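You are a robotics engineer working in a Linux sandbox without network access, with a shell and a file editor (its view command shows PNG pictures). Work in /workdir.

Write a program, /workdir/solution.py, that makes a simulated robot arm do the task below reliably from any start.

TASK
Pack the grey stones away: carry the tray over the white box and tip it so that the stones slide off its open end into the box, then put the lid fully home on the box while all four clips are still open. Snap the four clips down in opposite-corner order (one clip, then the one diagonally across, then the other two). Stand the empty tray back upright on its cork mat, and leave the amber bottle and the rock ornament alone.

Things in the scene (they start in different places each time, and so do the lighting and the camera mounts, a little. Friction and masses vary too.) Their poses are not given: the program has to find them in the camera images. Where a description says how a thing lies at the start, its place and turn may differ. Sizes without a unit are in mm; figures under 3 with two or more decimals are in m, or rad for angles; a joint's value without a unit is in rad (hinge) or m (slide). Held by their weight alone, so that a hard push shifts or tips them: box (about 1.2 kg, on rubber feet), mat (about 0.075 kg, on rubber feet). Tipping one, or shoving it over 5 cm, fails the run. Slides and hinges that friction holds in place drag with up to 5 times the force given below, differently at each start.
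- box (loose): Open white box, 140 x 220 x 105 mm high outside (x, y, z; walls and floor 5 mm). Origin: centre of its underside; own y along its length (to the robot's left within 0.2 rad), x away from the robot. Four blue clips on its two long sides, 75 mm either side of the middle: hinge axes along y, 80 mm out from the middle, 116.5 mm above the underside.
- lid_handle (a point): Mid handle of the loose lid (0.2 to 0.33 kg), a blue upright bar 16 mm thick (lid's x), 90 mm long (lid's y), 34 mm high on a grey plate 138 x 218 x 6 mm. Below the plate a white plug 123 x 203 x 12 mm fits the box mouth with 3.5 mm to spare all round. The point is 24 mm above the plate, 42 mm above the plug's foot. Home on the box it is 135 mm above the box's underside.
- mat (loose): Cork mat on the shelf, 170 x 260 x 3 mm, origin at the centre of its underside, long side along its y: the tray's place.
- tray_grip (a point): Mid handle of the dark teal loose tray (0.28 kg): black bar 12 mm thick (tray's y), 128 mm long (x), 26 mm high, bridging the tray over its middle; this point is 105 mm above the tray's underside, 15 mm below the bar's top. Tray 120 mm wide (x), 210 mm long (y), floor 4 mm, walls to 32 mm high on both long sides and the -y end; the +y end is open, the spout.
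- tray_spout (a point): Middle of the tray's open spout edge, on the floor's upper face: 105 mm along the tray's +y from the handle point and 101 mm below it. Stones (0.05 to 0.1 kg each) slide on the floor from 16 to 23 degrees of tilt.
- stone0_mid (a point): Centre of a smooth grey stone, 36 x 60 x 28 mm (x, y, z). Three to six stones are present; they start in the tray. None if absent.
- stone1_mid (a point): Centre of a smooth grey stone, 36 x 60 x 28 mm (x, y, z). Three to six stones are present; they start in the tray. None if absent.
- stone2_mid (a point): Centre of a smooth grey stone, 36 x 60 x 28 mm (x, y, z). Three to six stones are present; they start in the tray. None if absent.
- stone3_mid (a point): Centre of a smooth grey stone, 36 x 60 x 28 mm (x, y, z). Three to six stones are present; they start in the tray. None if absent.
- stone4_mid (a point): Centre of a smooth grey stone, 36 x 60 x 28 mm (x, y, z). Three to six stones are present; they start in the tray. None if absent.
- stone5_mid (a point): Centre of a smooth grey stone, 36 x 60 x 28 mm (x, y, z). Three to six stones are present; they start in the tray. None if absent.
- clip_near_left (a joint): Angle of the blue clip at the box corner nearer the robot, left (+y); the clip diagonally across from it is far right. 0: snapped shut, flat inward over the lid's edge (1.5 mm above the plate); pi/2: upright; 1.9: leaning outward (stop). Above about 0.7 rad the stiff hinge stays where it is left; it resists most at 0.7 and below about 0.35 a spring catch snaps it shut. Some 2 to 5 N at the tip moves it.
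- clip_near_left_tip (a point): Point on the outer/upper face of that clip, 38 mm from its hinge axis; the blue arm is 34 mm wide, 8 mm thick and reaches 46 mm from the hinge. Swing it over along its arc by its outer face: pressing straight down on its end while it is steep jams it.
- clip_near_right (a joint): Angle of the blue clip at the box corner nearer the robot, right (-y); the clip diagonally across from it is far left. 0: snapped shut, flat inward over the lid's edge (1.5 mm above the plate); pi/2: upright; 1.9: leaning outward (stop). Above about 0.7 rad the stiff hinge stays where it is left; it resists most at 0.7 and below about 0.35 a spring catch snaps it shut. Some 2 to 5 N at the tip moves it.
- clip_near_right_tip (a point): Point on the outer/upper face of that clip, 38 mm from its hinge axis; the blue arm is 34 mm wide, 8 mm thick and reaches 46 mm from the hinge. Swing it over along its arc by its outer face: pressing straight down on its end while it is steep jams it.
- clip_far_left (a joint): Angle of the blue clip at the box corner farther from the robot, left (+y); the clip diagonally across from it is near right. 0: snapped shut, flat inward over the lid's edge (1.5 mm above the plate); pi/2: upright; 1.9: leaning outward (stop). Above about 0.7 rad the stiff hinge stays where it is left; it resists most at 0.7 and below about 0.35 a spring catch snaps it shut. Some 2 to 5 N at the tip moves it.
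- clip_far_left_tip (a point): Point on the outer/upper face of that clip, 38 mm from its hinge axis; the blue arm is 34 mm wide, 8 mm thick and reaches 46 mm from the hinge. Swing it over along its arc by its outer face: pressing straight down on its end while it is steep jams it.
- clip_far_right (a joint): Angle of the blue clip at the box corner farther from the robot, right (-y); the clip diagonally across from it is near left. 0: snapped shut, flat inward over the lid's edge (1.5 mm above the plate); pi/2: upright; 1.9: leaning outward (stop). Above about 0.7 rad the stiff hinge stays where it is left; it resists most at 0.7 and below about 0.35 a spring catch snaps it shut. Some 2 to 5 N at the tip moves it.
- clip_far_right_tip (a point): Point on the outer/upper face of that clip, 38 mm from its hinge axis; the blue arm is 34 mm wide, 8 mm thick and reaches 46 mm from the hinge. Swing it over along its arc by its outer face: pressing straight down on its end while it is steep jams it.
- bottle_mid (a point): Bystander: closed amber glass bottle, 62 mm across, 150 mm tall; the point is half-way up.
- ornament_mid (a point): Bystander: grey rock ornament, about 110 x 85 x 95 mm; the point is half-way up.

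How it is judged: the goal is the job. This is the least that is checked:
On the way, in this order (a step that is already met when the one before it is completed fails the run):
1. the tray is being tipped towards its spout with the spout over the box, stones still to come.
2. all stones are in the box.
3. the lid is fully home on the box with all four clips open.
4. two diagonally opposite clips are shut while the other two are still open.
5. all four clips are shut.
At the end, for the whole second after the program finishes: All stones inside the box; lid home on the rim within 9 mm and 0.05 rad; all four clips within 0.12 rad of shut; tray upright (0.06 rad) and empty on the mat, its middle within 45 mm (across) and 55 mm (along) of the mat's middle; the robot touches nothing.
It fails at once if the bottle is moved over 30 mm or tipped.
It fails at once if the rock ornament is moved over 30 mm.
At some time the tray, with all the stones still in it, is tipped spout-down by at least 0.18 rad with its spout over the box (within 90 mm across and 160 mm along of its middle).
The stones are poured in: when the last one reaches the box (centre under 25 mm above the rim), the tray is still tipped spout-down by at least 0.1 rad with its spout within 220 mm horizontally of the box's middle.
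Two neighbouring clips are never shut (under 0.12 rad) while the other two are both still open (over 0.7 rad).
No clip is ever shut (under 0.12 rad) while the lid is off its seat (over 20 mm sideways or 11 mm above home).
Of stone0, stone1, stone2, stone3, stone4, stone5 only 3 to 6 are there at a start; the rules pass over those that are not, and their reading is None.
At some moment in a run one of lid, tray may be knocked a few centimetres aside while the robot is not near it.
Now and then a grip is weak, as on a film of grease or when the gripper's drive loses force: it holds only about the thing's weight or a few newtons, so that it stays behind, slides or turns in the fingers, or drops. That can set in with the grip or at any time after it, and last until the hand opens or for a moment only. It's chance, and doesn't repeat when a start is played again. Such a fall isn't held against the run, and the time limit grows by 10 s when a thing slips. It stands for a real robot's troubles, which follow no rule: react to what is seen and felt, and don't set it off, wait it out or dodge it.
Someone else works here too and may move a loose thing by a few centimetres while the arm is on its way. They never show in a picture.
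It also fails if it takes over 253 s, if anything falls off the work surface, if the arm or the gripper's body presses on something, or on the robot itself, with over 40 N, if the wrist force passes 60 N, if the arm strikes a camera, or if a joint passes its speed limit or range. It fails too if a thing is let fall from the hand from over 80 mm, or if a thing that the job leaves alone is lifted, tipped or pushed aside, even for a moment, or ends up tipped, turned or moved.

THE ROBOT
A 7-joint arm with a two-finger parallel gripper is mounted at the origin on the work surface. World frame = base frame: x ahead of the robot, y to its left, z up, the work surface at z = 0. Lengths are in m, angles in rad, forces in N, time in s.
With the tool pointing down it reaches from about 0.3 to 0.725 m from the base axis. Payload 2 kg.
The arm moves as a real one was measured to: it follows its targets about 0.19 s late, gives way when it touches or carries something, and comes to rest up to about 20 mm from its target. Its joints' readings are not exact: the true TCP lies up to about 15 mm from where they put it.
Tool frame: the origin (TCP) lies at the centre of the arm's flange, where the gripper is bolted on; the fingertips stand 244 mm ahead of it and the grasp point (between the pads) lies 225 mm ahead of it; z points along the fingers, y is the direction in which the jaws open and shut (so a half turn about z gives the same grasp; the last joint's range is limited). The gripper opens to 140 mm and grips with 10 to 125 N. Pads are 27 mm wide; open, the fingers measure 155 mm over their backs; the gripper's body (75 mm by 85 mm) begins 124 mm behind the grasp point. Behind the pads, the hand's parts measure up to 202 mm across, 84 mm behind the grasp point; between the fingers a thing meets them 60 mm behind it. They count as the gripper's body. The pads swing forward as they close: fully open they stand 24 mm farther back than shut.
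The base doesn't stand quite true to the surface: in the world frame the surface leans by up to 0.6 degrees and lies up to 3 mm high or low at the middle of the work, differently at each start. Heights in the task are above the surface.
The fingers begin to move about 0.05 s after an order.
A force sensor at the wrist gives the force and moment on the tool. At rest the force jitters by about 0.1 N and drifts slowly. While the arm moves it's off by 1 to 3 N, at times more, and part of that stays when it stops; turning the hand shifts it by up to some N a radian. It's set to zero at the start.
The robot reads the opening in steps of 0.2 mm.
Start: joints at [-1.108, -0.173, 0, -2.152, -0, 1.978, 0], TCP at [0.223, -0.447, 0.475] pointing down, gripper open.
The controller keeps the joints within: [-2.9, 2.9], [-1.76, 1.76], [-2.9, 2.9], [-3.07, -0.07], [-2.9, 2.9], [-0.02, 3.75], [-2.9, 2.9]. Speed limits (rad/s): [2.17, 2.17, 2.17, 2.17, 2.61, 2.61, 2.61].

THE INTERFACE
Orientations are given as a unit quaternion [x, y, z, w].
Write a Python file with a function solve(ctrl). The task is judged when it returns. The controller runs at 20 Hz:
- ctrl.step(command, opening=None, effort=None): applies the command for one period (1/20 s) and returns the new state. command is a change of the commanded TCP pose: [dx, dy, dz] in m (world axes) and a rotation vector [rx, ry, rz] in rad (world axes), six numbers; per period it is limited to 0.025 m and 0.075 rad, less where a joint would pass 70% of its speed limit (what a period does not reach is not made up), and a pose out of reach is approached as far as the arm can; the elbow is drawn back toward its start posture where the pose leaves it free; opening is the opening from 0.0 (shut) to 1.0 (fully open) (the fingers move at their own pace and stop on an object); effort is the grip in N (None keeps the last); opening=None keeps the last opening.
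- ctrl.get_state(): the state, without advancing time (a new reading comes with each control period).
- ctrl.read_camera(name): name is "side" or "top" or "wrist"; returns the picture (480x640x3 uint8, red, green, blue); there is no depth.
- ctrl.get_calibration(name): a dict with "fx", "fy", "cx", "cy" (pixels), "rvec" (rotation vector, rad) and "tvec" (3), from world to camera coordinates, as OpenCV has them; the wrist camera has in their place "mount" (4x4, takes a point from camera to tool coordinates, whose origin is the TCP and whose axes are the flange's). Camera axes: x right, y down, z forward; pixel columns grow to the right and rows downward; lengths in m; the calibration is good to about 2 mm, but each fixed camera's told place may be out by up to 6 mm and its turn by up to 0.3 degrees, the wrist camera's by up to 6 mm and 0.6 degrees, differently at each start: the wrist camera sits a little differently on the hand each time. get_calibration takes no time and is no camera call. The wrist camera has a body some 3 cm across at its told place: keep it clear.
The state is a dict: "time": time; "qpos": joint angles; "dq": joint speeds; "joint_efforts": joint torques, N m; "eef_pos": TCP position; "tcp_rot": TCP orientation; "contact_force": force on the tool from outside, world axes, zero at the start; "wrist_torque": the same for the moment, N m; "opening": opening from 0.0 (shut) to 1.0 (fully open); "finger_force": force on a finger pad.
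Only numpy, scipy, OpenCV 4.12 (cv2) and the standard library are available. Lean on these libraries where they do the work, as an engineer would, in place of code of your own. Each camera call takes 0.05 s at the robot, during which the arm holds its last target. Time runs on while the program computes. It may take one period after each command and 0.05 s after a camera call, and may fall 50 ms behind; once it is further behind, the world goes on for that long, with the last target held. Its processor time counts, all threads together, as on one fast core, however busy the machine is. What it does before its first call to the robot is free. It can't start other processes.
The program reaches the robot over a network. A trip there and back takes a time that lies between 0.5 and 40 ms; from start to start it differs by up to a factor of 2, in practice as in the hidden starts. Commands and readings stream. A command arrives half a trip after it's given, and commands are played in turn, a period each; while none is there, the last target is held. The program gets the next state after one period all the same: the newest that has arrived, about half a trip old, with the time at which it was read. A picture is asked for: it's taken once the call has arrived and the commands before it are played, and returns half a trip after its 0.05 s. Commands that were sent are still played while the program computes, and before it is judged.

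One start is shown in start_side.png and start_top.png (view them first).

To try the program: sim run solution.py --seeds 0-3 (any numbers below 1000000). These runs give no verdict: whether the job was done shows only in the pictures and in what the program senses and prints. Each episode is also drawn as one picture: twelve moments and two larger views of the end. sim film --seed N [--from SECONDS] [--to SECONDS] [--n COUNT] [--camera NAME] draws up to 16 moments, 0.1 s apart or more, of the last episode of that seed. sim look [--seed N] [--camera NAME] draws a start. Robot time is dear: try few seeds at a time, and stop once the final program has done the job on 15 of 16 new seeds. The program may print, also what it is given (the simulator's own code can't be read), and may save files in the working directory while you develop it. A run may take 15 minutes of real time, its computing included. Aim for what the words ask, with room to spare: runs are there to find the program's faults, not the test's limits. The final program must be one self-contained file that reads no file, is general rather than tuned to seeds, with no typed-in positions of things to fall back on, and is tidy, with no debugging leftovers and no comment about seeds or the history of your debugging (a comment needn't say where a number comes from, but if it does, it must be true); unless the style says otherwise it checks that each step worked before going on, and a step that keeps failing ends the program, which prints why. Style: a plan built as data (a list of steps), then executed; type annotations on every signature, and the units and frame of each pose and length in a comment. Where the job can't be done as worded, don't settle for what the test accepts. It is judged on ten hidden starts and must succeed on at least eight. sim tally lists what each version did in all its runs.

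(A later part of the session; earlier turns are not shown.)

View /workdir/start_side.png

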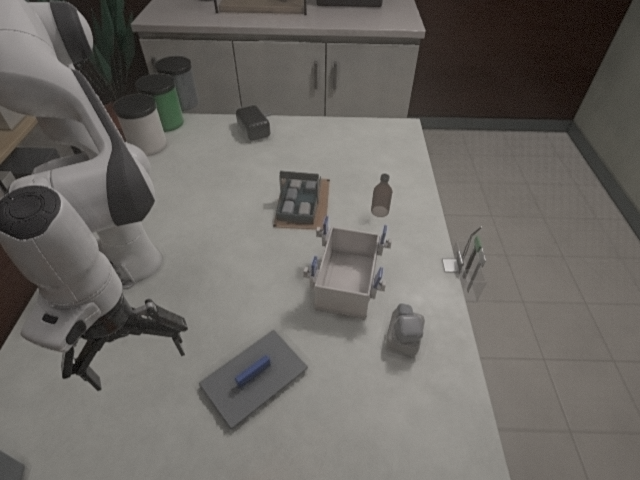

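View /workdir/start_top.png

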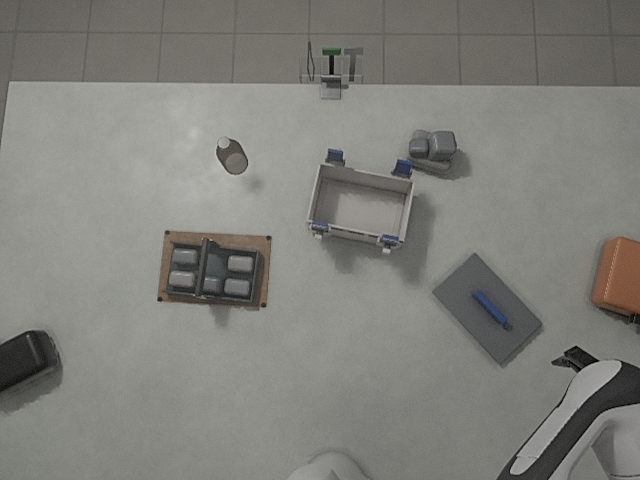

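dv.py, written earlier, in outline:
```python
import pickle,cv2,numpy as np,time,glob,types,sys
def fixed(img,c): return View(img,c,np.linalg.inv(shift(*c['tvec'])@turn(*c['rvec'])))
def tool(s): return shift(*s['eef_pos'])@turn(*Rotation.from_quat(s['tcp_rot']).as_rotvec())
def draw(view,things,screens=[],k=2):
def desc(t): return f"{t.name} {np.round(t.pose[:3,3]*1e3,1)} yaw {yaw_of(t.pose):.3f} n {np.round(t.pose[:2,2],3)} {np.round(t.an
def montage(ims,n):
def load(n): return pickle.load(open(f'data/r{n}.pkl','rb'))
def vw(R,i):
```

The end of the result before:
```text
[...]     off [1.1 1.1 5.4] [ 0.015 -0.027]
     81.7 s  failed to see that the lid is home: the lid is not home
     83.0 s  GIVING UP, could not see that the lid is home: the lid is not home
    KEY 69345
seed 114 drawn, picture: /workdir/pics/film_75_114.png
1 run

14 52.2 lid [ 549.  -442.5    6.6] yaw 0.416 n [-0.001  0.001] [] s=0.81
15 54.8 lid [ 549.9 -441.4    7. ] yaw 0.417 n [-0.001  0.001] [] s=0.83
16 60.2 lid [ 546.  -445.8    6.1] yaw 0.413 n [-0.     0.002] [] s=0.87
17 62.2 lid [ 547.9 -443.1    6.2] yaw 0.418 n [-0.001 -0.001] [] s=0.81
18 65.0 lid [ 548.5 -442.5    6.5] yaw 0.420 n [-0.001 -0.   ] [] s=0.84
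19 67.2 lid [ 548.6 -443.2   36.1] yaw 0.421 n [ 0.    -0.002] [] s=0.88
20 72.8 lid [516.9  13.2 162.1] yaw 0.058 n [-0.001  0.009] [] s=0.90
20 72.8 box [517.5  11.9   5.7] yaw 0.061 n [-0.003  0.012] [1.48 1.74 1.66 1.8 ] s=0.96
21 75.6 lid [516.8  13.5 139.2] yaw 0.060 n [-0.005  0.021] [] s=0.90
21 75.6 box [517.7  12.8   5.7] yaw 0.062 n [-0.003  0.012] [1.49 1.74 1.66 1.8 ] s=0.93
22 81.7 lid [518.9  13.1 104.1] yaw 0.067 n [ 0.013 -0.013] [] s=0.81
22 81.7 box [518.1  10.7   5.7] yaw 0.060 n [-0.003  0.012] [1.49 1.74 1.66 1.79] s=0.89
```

```bash
cd /workdir && cat > a23.py <<'P'
from dv import *
S=[(f,pickle.load(open(f,'rb'))) for f in glob.glob('tops/*.pkl')]
for i in range(14):
    d=pickle.load(open(f'data/s{i}.pkl','rb'));S.append((i,(d['img']['top'],d['cal']['top'])))
for n in (104,105,114,115): s=load(n)['shots'][0];S.append((n,(s['img'],s['cal'])))
ims=[]
for n,(im,c) in S:
    t=time.process_time();top=fixed(im,c)
    try: l,tr=find_lid(top),find_tray(top);T=[l,find_box(top,l),tr,find_mat(top,tr)]
    except StepFailed as e: print(n,e);T=[]
    print(n,round(time.process_time()-t,1),len(blobs(top,'blue',.04)),len(blobs(top,'cork',0)),[(x.name,round(yaw_of(x.pose),2),round(x.support,2)) for x in T])
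    ims.append(draw(top,T,k=1)[130:400,70:570])
montage(ims[:20],4)
P
python3 a23.py; cp m.png m0.png; python3 - <<'P'
from dv import *
R=load(114);F={f[:2]:f for f in R['fits']};v=vw(R,22)
cv2.imwrite('m.png',draw(v,[th(F[22,'lid'])],th(F[22,'box']).blocks()[:4],k=4)[160:1280,800:1900])
P
```

View /workdir/m0.png

View /workdir/m.png

```text
tops/31898.pkl 3.5 5 3 [('lid', 0.48, 0.93), ('box', -0.2, 0.9), ('tray', 0.18, 0.91), ('mat', 0.13, 0.93)]
tops/28997.pkl 1.8 5 1 [('lid', 0.9, 0.9), ('box', 0.05, 0.93), ('tray', -0.3, 0.88), ('mat', -0.22, 0.75)]
tops/538986.pkl 5.1 5 4 [('lid', -0.33, 0.83), ('box', 0.03, 0.94), ('tray', -0.07, 0.87), ('mat', 0.02, 0.8)]
tops/72184.pkl 3.3 5 3 [('lid', -0.77, 0.86), ('box', 0.05, 0.88), ('tray', 0.02, 0.92), ('mat', -0.02, 0.84)]
tops/154060.pkl 3.4 5 3 [('lid', -0.58, 0.78), ('box', -0.04, 0.88), ('tray', -0.21, 0.66), ('mat', -0.24, 0.91)]
tops/37148.pkl 3.3 5 3 [('lid', 1.35, 0.84), ('box', 0.06, 0.92), ('tray', 0.09, 0.94), ('mat', 0.04, 0.9)]
tops/411085.pkl 4.9 5 4 [('lid', 1.05, 0.87), ('box', -0.12, 0.88), ('tray', -0.26, 0.92), ('mat', -0.25, 0.83)]
tops/359046.pkl 4.3 5 4 [('lid', 0.11, 0.95), ('box', 0.11, 0.89), ('tray', 0.09, 0.85), ('mat', 0.08, 0.76)]
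tops/203500.pkl 4.5 5 4 [('lid', 1.0, 0.88), ('box', 0.04, 0.89), ('tray', -0.09, 0.93), ('mat', -0.02, 0.87)]
tops/330604.pkl 5.7 5 5 [('lid', 1.17, 0.9), ('box', -0.07, 0.94), ('tray', 0.28, 0.88), ('mat', 0.22, 0.9)]
tops/213349.pkl 6.1 5 5 [('lid', -0.49, 0.92), ('box', 0.02, 0.76), ('tray', 0.31, 0.87), ('mat', 0.27, 0.86)]
tops/558071.pkl 3.5 5 3 [('lid', 0.25, 0.91), ('box', 0.2, 0.89), ('tray', -0.27, 0.93), ('mat', -0.2, 0.61)]
tops/253574.pkl 2.4 5 2 [('lid', -0.01, 0.84), ('box', 0.16, 0.87), ('tray', -0.38, 0.88), ('mat', -0.29, 0.85)]
tops/413437.pkl 3.7 5 3 [('lid', 1.33, 0.82), ('box', 0.08, 0.93), ('tray', 0.14, 0.96), ('mat', 0.2, 0.9)]
tops/10544.pkl 3.2 5 3 [('lid', -0.9, 0.94), ('box', 0.03, 0.88), ('tray', -0.22, 0.92), ('mat', -0.13, 0.79)]
tops/119675.pkl 4.7 5 4 [('lid', 0.49, 0.93), ('box', -0.13, 0.96), ('tray', -0.14, 0.87), ('mat', -0.07, 0.74)]
tops/19178.pkl 3.9 5 3 [('lid', -0.31, 0.87), ('box', -0.11, 0.9), ('tray', -0.13, 0.87), ('mat', -0.14, 0.88)]
tops/613429.pkl 3.8 5 3 [('lid', 0.32, 0.96), ('box', 0.14, 0.91), ('tray', 0.15, 0.78), ('mat', 0.05, 0.85)]
tops/309837.pkl 5.1 5 5 [('lid', 1.49, 0.88), ('box', 0.07, 0.94), ('tray', 0.19, 0.8), ('mat', 0.13, 0.64)]
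tops/319086.pkl 3.7 5 3 [('lid', -0.85, 0.96), ('box', -0.11, 0.92), ('tray', -0.03, 0.88), ('mat', -0.03, 0.71)]
0 3.7 5 3 [('lid', -1.01, 0.92), ('box', -0.2, 0.94), ('tray', 0.19, 0.91), ('mat', 0.14, 0.89)]
1 3.7 5 3 [('lid', -0.29, 0.87), ('box', 0.18, 0.92), ('tray', -0.14, 0.92), ('mat', -0.06, 0.73)]
2 3.7 5 3 [('lid', -0.26, 0.95), ('box', -0.16, 0.93), ('tray', -0.17, 0.9), ('mat', -0.26, 0.78)]
3 2.7 5 2 [('lid', 1.37, 0.93), ('box', 0.03, 0.84), ('tray', -0.24, 0.88), ('mat', -0.21, 0.87)]
4 3.7 5 3 [('lid', 1.23, 0.94), ('box', -0.17, 0.88), ('tray', -0.11, 0.88), ('mat', -0.2, 0.78)]
5 2.7 5 2 [('lid', 1.12, 0.79), ('box', -0.09, 0.93), ('tray', -0.31, 0.83), ('mat', -0.28, 0.67)]
6 3.8 4 3 [('lid', -0.92, 0.85), ('box', -0.05, 0.9), ('tray', -0.18, 0.87), ('mat', -0.1, 0.7)]
7 4.5 5 4 [('lid', -1.05, 0.93), ('box', -0.11, 0.88), ('tray', 0.29, 0.92), ('mat', 0.2, 0.88)]
8 4.9 5 4 [('lid', -1.42, 0.84), ('box', 0.11, 0.91), ('tray', -0.12, 0.92), ('mat', -0.08, 0.89)]
9 4.6 5 4 [('lid', 1.55, 0.88), ('box', 0.11, 0.96), ('tray', 0.22, 0.89), ('mat', 0.25, 0.86)]
10 3.5 5 3 [('lid', -1.53, 0.8), ('box', -0.14, 0.91), ('tray', 0.13, 0.93), ('mat', 0.2, 0.88)]
11 5.1 5 4 [('lid', 1.41, 0.82), ('box', -0.19, 0.81), ('tray', -0.18, 0.85), ('mat', -0.22, 0.91)]
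12 3.6 5 3 [('lid', 0.66, 0.91), ('box', -0.13, 0.96), ('tray', -0.24, 0.91), ('mat', -0.23, 0.89)]
13 2.4 5 2 [('lid', 0.45, 0.94), ('box', -0.1, 0.93), ('tray', -0.29, 0.9), ('mat', -0.3, 0.86)]
104 3.6 5 3 [('lid', 0.5, 0.85), ('box', -0.15, 0.95), ('tray', -0.08, 0.87), ('mat', -0.05, 0.86)]
105 2.3 5 2 [('lid', -0.38, 0.94), ('box', -0.0, 0.84), ('tray', 0.01, 0.91), ('mat', 0.02, 0.89)]
114 2.7 5 3 [('lid', 0.43, 0.91), ('box', 0.08, 0.83), ('tray', 0.07, 0.86), ('mat', 0.01, 0.91)]
115 3.8 5 4 [('lid', 0.88, 0.86), ('box', 0.13, 0.88), ('tray', -0.03, 0.89), ('mat', -0.05, 0.91)]
```

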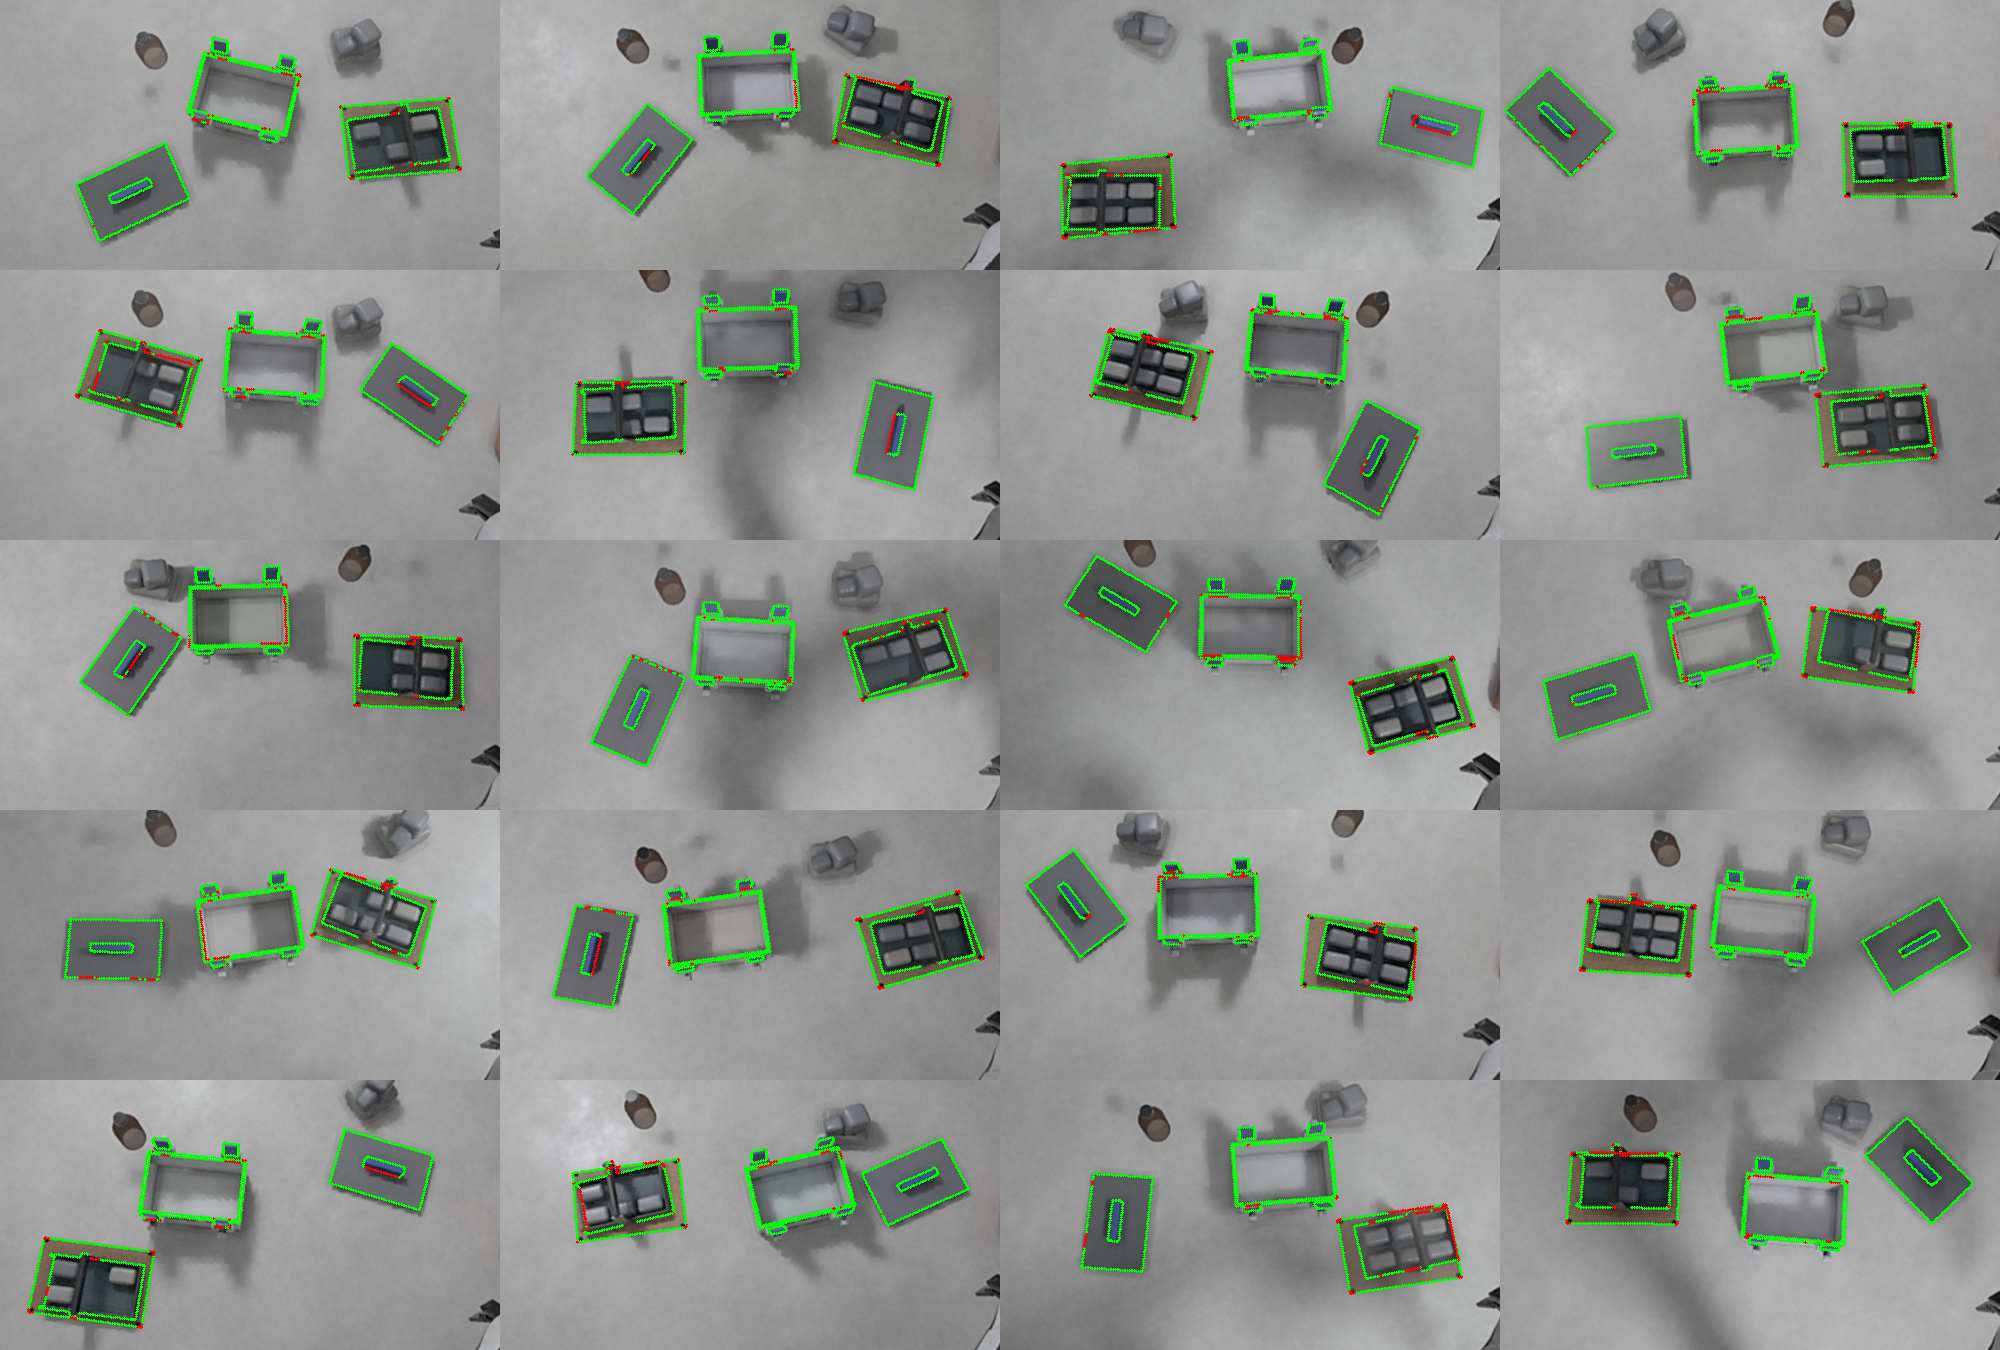

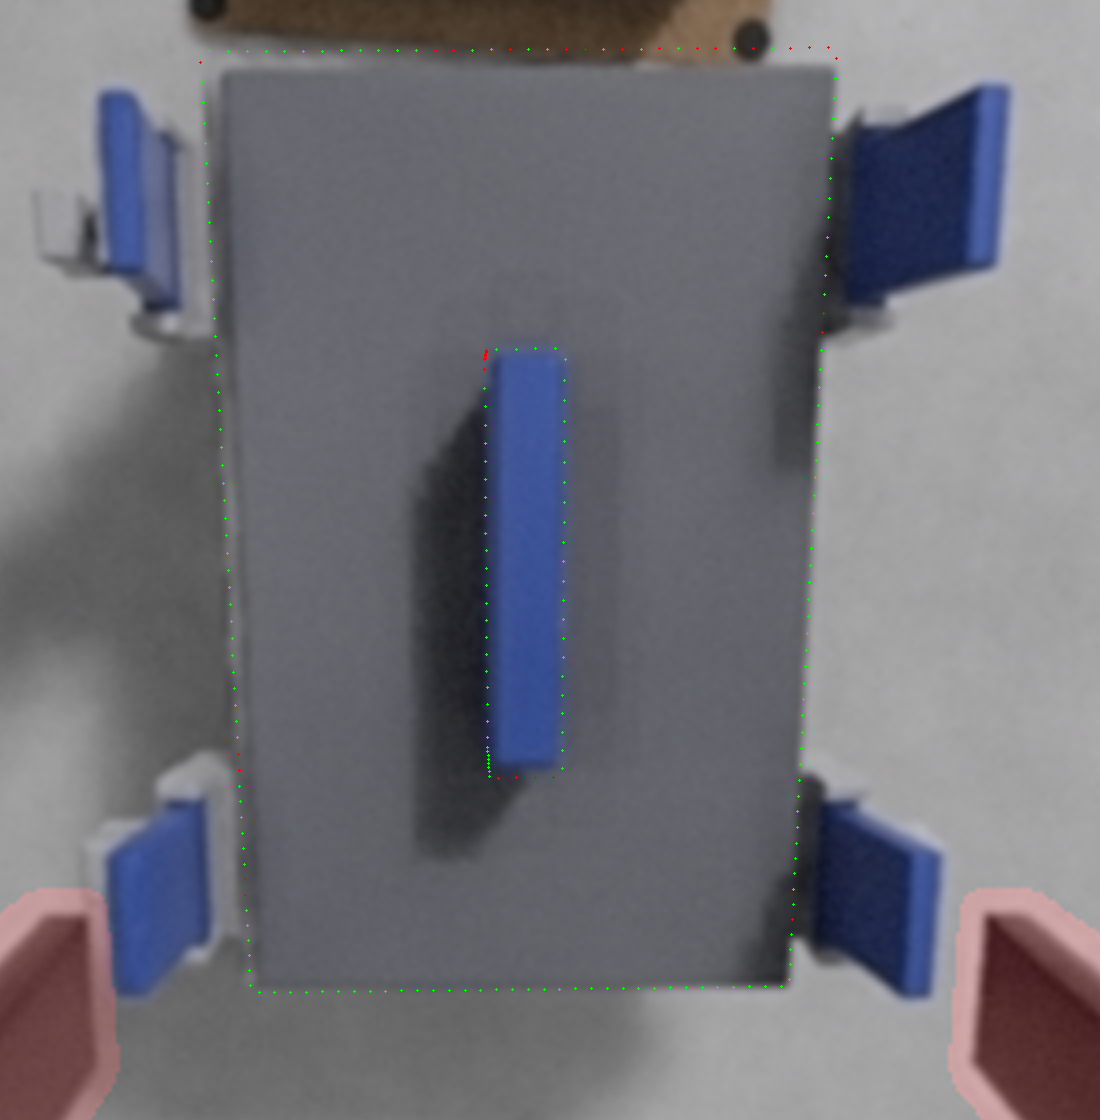

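```bash
cd /workdir && cat > a24.py <<'P'
from dv import *
def verdict(box,free,v):
    seat=box.pose@shift(z=RIM_HEIGHT-PLUG_HEIGHT);clips=B.blocks()[:4]
    g=free._replace(pose=facing(seat,yaw_of(free.pose)))
    s=refine(g,v,clips,SAME_LEVEL)
    b=max([free,s],key=SUPPORT);o=np.linalg.inv(seat)@b.pose
    return round(s.support,2),int(not(np.abs(o[:2,3]).max()>.007 or o[2,3]>.004 or tilt_of(o)>.045))
for n in [1,2,3,5,6,7,8,9,10,11,114]:
    R=load(n);F={f[:2]:f for f in R['fits']}
    for (i,m),f in F.items():
        if m=='box' and (i,'lid') in F and i>2 and R['shots'][i]['state']['opening']>.9:
            v=vw(R,i);B=th(f);L=th(F[i,'lid']);o=np.linalg.inv(B.pose@shift(z=.093))@L.pose
            fake=[B._replace(pose=B.pose@shift(z=.105)@w@shift(z=-.105)) for w in (shift(z=-.012),shift(z=-.006)@turn(x=.056),shift(z=-.006)@turn(x=-.056),shift(z=-.006)@turn(y=.09))]
            print(n,i,np.round(o[:3,3]*1e3,1),round(tilt_of(o),3),'free',round(L.support,2),'seat',verdict(B,L,v),'fake',[verdict(b,L,v) for b in fake])
P
python3 a24.py
```

```text
1 35 [ 1.3 -1.1  0. ] 0.025 free 0.88 seat (0.87, 1) fake [(0.66, 0), (0.77, 0), (0.75, 0), (0.6, 0)]
2 24 [ 3.1  0.5 -2. ] 0.004 free 0.96 seat (0.94, 1) fake [(0.58, 0), (0.75, 0), (0.82, 0), (0.66, 0)]
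2 25 [ 3.   1.1 -2.2] 0.003 free 0.95 seat (0.93, 1) fake [(0.56, 0), (0.74, 0), (0.82, 0), (0.65, 0)]
2 26 [ 3.2  0.6 -1.9] 0.002 free 0.94 seat (0.9, 1) fake [(0.64, 0), (0.78, 0), (0.78, 0), (0.63, 0)]
2 27 [ 3.2  1.4 -1.9] 0.002 free 0.95 seat (0.93, 1) fake [(0.64, 0), (0.74, 0), (0.81, 0), (0.63, 0)]
2 28 [ 3.4  0.7 -1.6] 0.003 free 0.95 seat (0.93, 1) fake [(0.66, 0), (0.76, 0), (0.8, 0), (0.6, 0)]
3 29 [ 3.1 -0.1 -2.8] 0.016 free 0.87 seat (0.82, 1) fake [(0.7, 0), (0.75, 0), (0.81, 0), (0.57, 0)]
3 31 [ 3.1  0.5 -3.2] 0.021 free 0.91 seat (0.84, 1) fake [(0.7, 0), (0.79, 0), (0.83, 1), (0.57, 0)]
3 33 [ 3.   1.8 -2.1] 0.02 free 0.93 seat (0.9, 1) fake [(0.73, 0), (0.78, 0), (0.8, 0), (0.55, 0)]
3 35 [ 3.2  1.2 -2.6] 0.021 free 0.93 seat (0.88, 1) fake [(0.73, 0), (0.74, 0), (0.83, 1), (0.55, 0)]
3 37 [ 3.2  1.1 -1.8] 0.016 free 0.94 seat (0.92, 1) fake [(0.67, 0), (0.75, 0), (0.84, 0), (0.56, 0)]
5 22 [ 3.6  0.6 -1.4] 0.019 free 0.92 seat (0.9, 1) fake [(0.63, 0), (0.77, 0), (0.81, 0), (0.59, 0)]
5 24 [ 3.4  0.7 -1.7] 0.018 free 0.94 seat (0.91, 1) fake [(0.64, 0), (0.8, 0), (0.8, 0), (0.61, 0)]
5 26 [ 3.6  0.7 -1.7] 0.019 free 0.93 seat (0.89, 1) fake [(0.68, 0), (0.82, 0), (0.81, 0), (0.69, 0)]
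5 28 [ 3.5  1.3 -1.9] 0.017 free 0.93 seat (0.9, 1) fake [(0.71, 0), (0.74, 0), (0.77, 0), (0.66, 0)]
5 30 [ 3.7  0.4 -1. ] 0.02 free 0.93 seat (0.9, 1) fake [(0.69, 0), (0.79, 0), (0.75, 0), (0.64, 0)]
6 19 [ 0.4 -1.  -0.5] 0.02 free 0.86 seat (0.84, 1) fake [(0.63, 0), (0.71, 0), (0.7, 0), (0.52, 0)]
6 21 [ 0.3 -1.  -0.6] 0.023 free 0.87 seat (0.84, 1) fake [(0.64, 0), (0.7, 0), (0.69, 0), (0.52, 0)]
6 23 [ 0.7 -1.4 -0.1] 0.025 free 0.87 seat (0.83, 1) fake [(0.64, 0), (0.69, 0), (0.7, 0), (0.5, 0)]
6 25 [ 0.7 -1.5 -0.8] 0.023 free 0.88 seat (0.86, 1) fake [(0.65, 0), (0.71, 0), (0.69, 0), (0.53, 0)]
6 27 [ 0.5 -1.4 -0.8] 0.025 free 0.88 seat (0.84, 1) fake [(0.63, 0), (0.72, 0), (0.7, 0), (0.51, 0)]
7 19 [ 1.2 -0.2  0.5] 0.009 free 0.89 seat (0.89, 1) fake [(0.57, 0), (0.7, 0), (0.73, 0), (0.6, 0)]
7 21 [ 1.2  0.  -0.4] 0.002 free 0.89 seat (0.88, 1) fake [(0.55, 0), (0.67, 0), (0.7, 0), (0.59, 0)]
7 23 [ 1.7 -0.2 -0.5] 0.012 free 0.9 seat (0.9, 1) fake [(0.56, 0), (0.67, 0), (0.68, 0), (0.6, 0)]
7 25 [ 1.3 -0.2 -0.4] 0.007 free 0.91 seat (0.91, 1) fake [(0.55, 0), (0.75, 0), (0.72, 0), (0.6, 0)]
7 28 [ 1.2 -0.5 -0.6] 0.007 free 0.94 seat (0.94, 1) fake [(0.58, 0), (0.71, 0), (0.71, 0), (0.59, 0)]
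8 25 [-0.9 -2.  -2.1] 0.011 free 0.85 seat (0.84, 1) fake [(0.56, 0), (0.71, 0), (0.78, 0), (0.59, 0)]
8 27 [-1.  -2.4 -2.2] 0.013 free 0.9 seat (0.89, 1) fake [(0.62, 0), (0.74, 0), (0.79, 1), (0.61, 0)]
8 29 [-1.2 -2.3 -2. ] 0.006 free 0.89 seat (0.87, 1) fake [(0.6, 0), (0.72, 0), (0.79, 0), (0.61, 0)]
8 31 [-1.3 -2.5 -2.1] 0.006 free 0.89 seat (0.88, 1) fake [(0.62, 0), (0.76, 0), (0.81, 0), (0.6, 0)]
8 33 [-1.  -2.2 -2.5] 0.006 free 0.9 seat (0.87, 1) fake [(0.67, 0), (0.76, 0), (0.81, 0), (0.6, 0)]
9 27 [ 3.3 -0.2 -1.7] 0.011 free 0.87 seat (0.83, 1) fake [(0.57, 0), (0.76, 0), (0.73, 0), (0.55, 0)]
9 29 [ 3.6  0.3 -2.8] 0.009 free 0.92 seat (0.87, 1) fake [(0.58, 0), (0.79, 0), (0.8, 0), (0.61, 0)]
9 31 [ 4.1 -0.1 -3. ] 0.013 free 0.89 seat (0.84, 1) fake [(0.59, 0), (0.78, 0), (0.74, 0), (0.59, 0)]
9 33 [ 3.9  0.2 -3. ] 0.011 free 0.91 seat (0.87, 1) fake [(0.63, 0), (0.81, 0), (0.78, 0), (0.65, 0)]
9 35 [ 3.9  0.3 -3.3] 0.011 free 0.89 seat (0.84, 1) fake [(0.62, 0), (0.79, 0), (0.76, 0), (0.58, 0)]
10 19 [ 3.3  0.1 -3.5] 0.004 free 0.89 seat (0.86, 1) fake [(0.63, 0), (0.82, 0), (0.7, 0), (0.6, 0)]
10 21 [ 3.5 -0.3 -2.7] 0.009 free 0.91 seat (0.89, 1) fake [(0.63, 0), (0.85, 0), (0.76, 0), (0.6, 0)]
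10 23 [ 3.4 -0.5 -2.6] 0.005 free 0.92 seat (0.9, 1) fake [(0.6, 0), (0.82, 0), (0.69, 0), (0.59, 0)]
10 25 [ 3.4 -1.  -1.2] 0.017 free 0.91 seat (0.91, 1) fake [(0.58, 0), (0.81, 0), (0.7, 0), (0.56, 0)]
10 27 [ 3.7 -0.7 -1.2] 0.02 free 0.91 seat (0.88, 1) fake [(0.65, 0), (0.83, 0), (0.71, 0), (0.6, 0)]
11 31 [ 3.8  0.1 -1.2] 0.028 free 0.94 seat (0.9, 1) fake [(0.62, 0), (0.76, 0), (0.77, 0), (0.63, 0)]
114 22 [1.1 1.1 5.4] 0.03 free 0.81 seat (0.87, 1) fake [(0.67, 0), (0.74, 0), (0.78, 0), (0.53, 0)]
```

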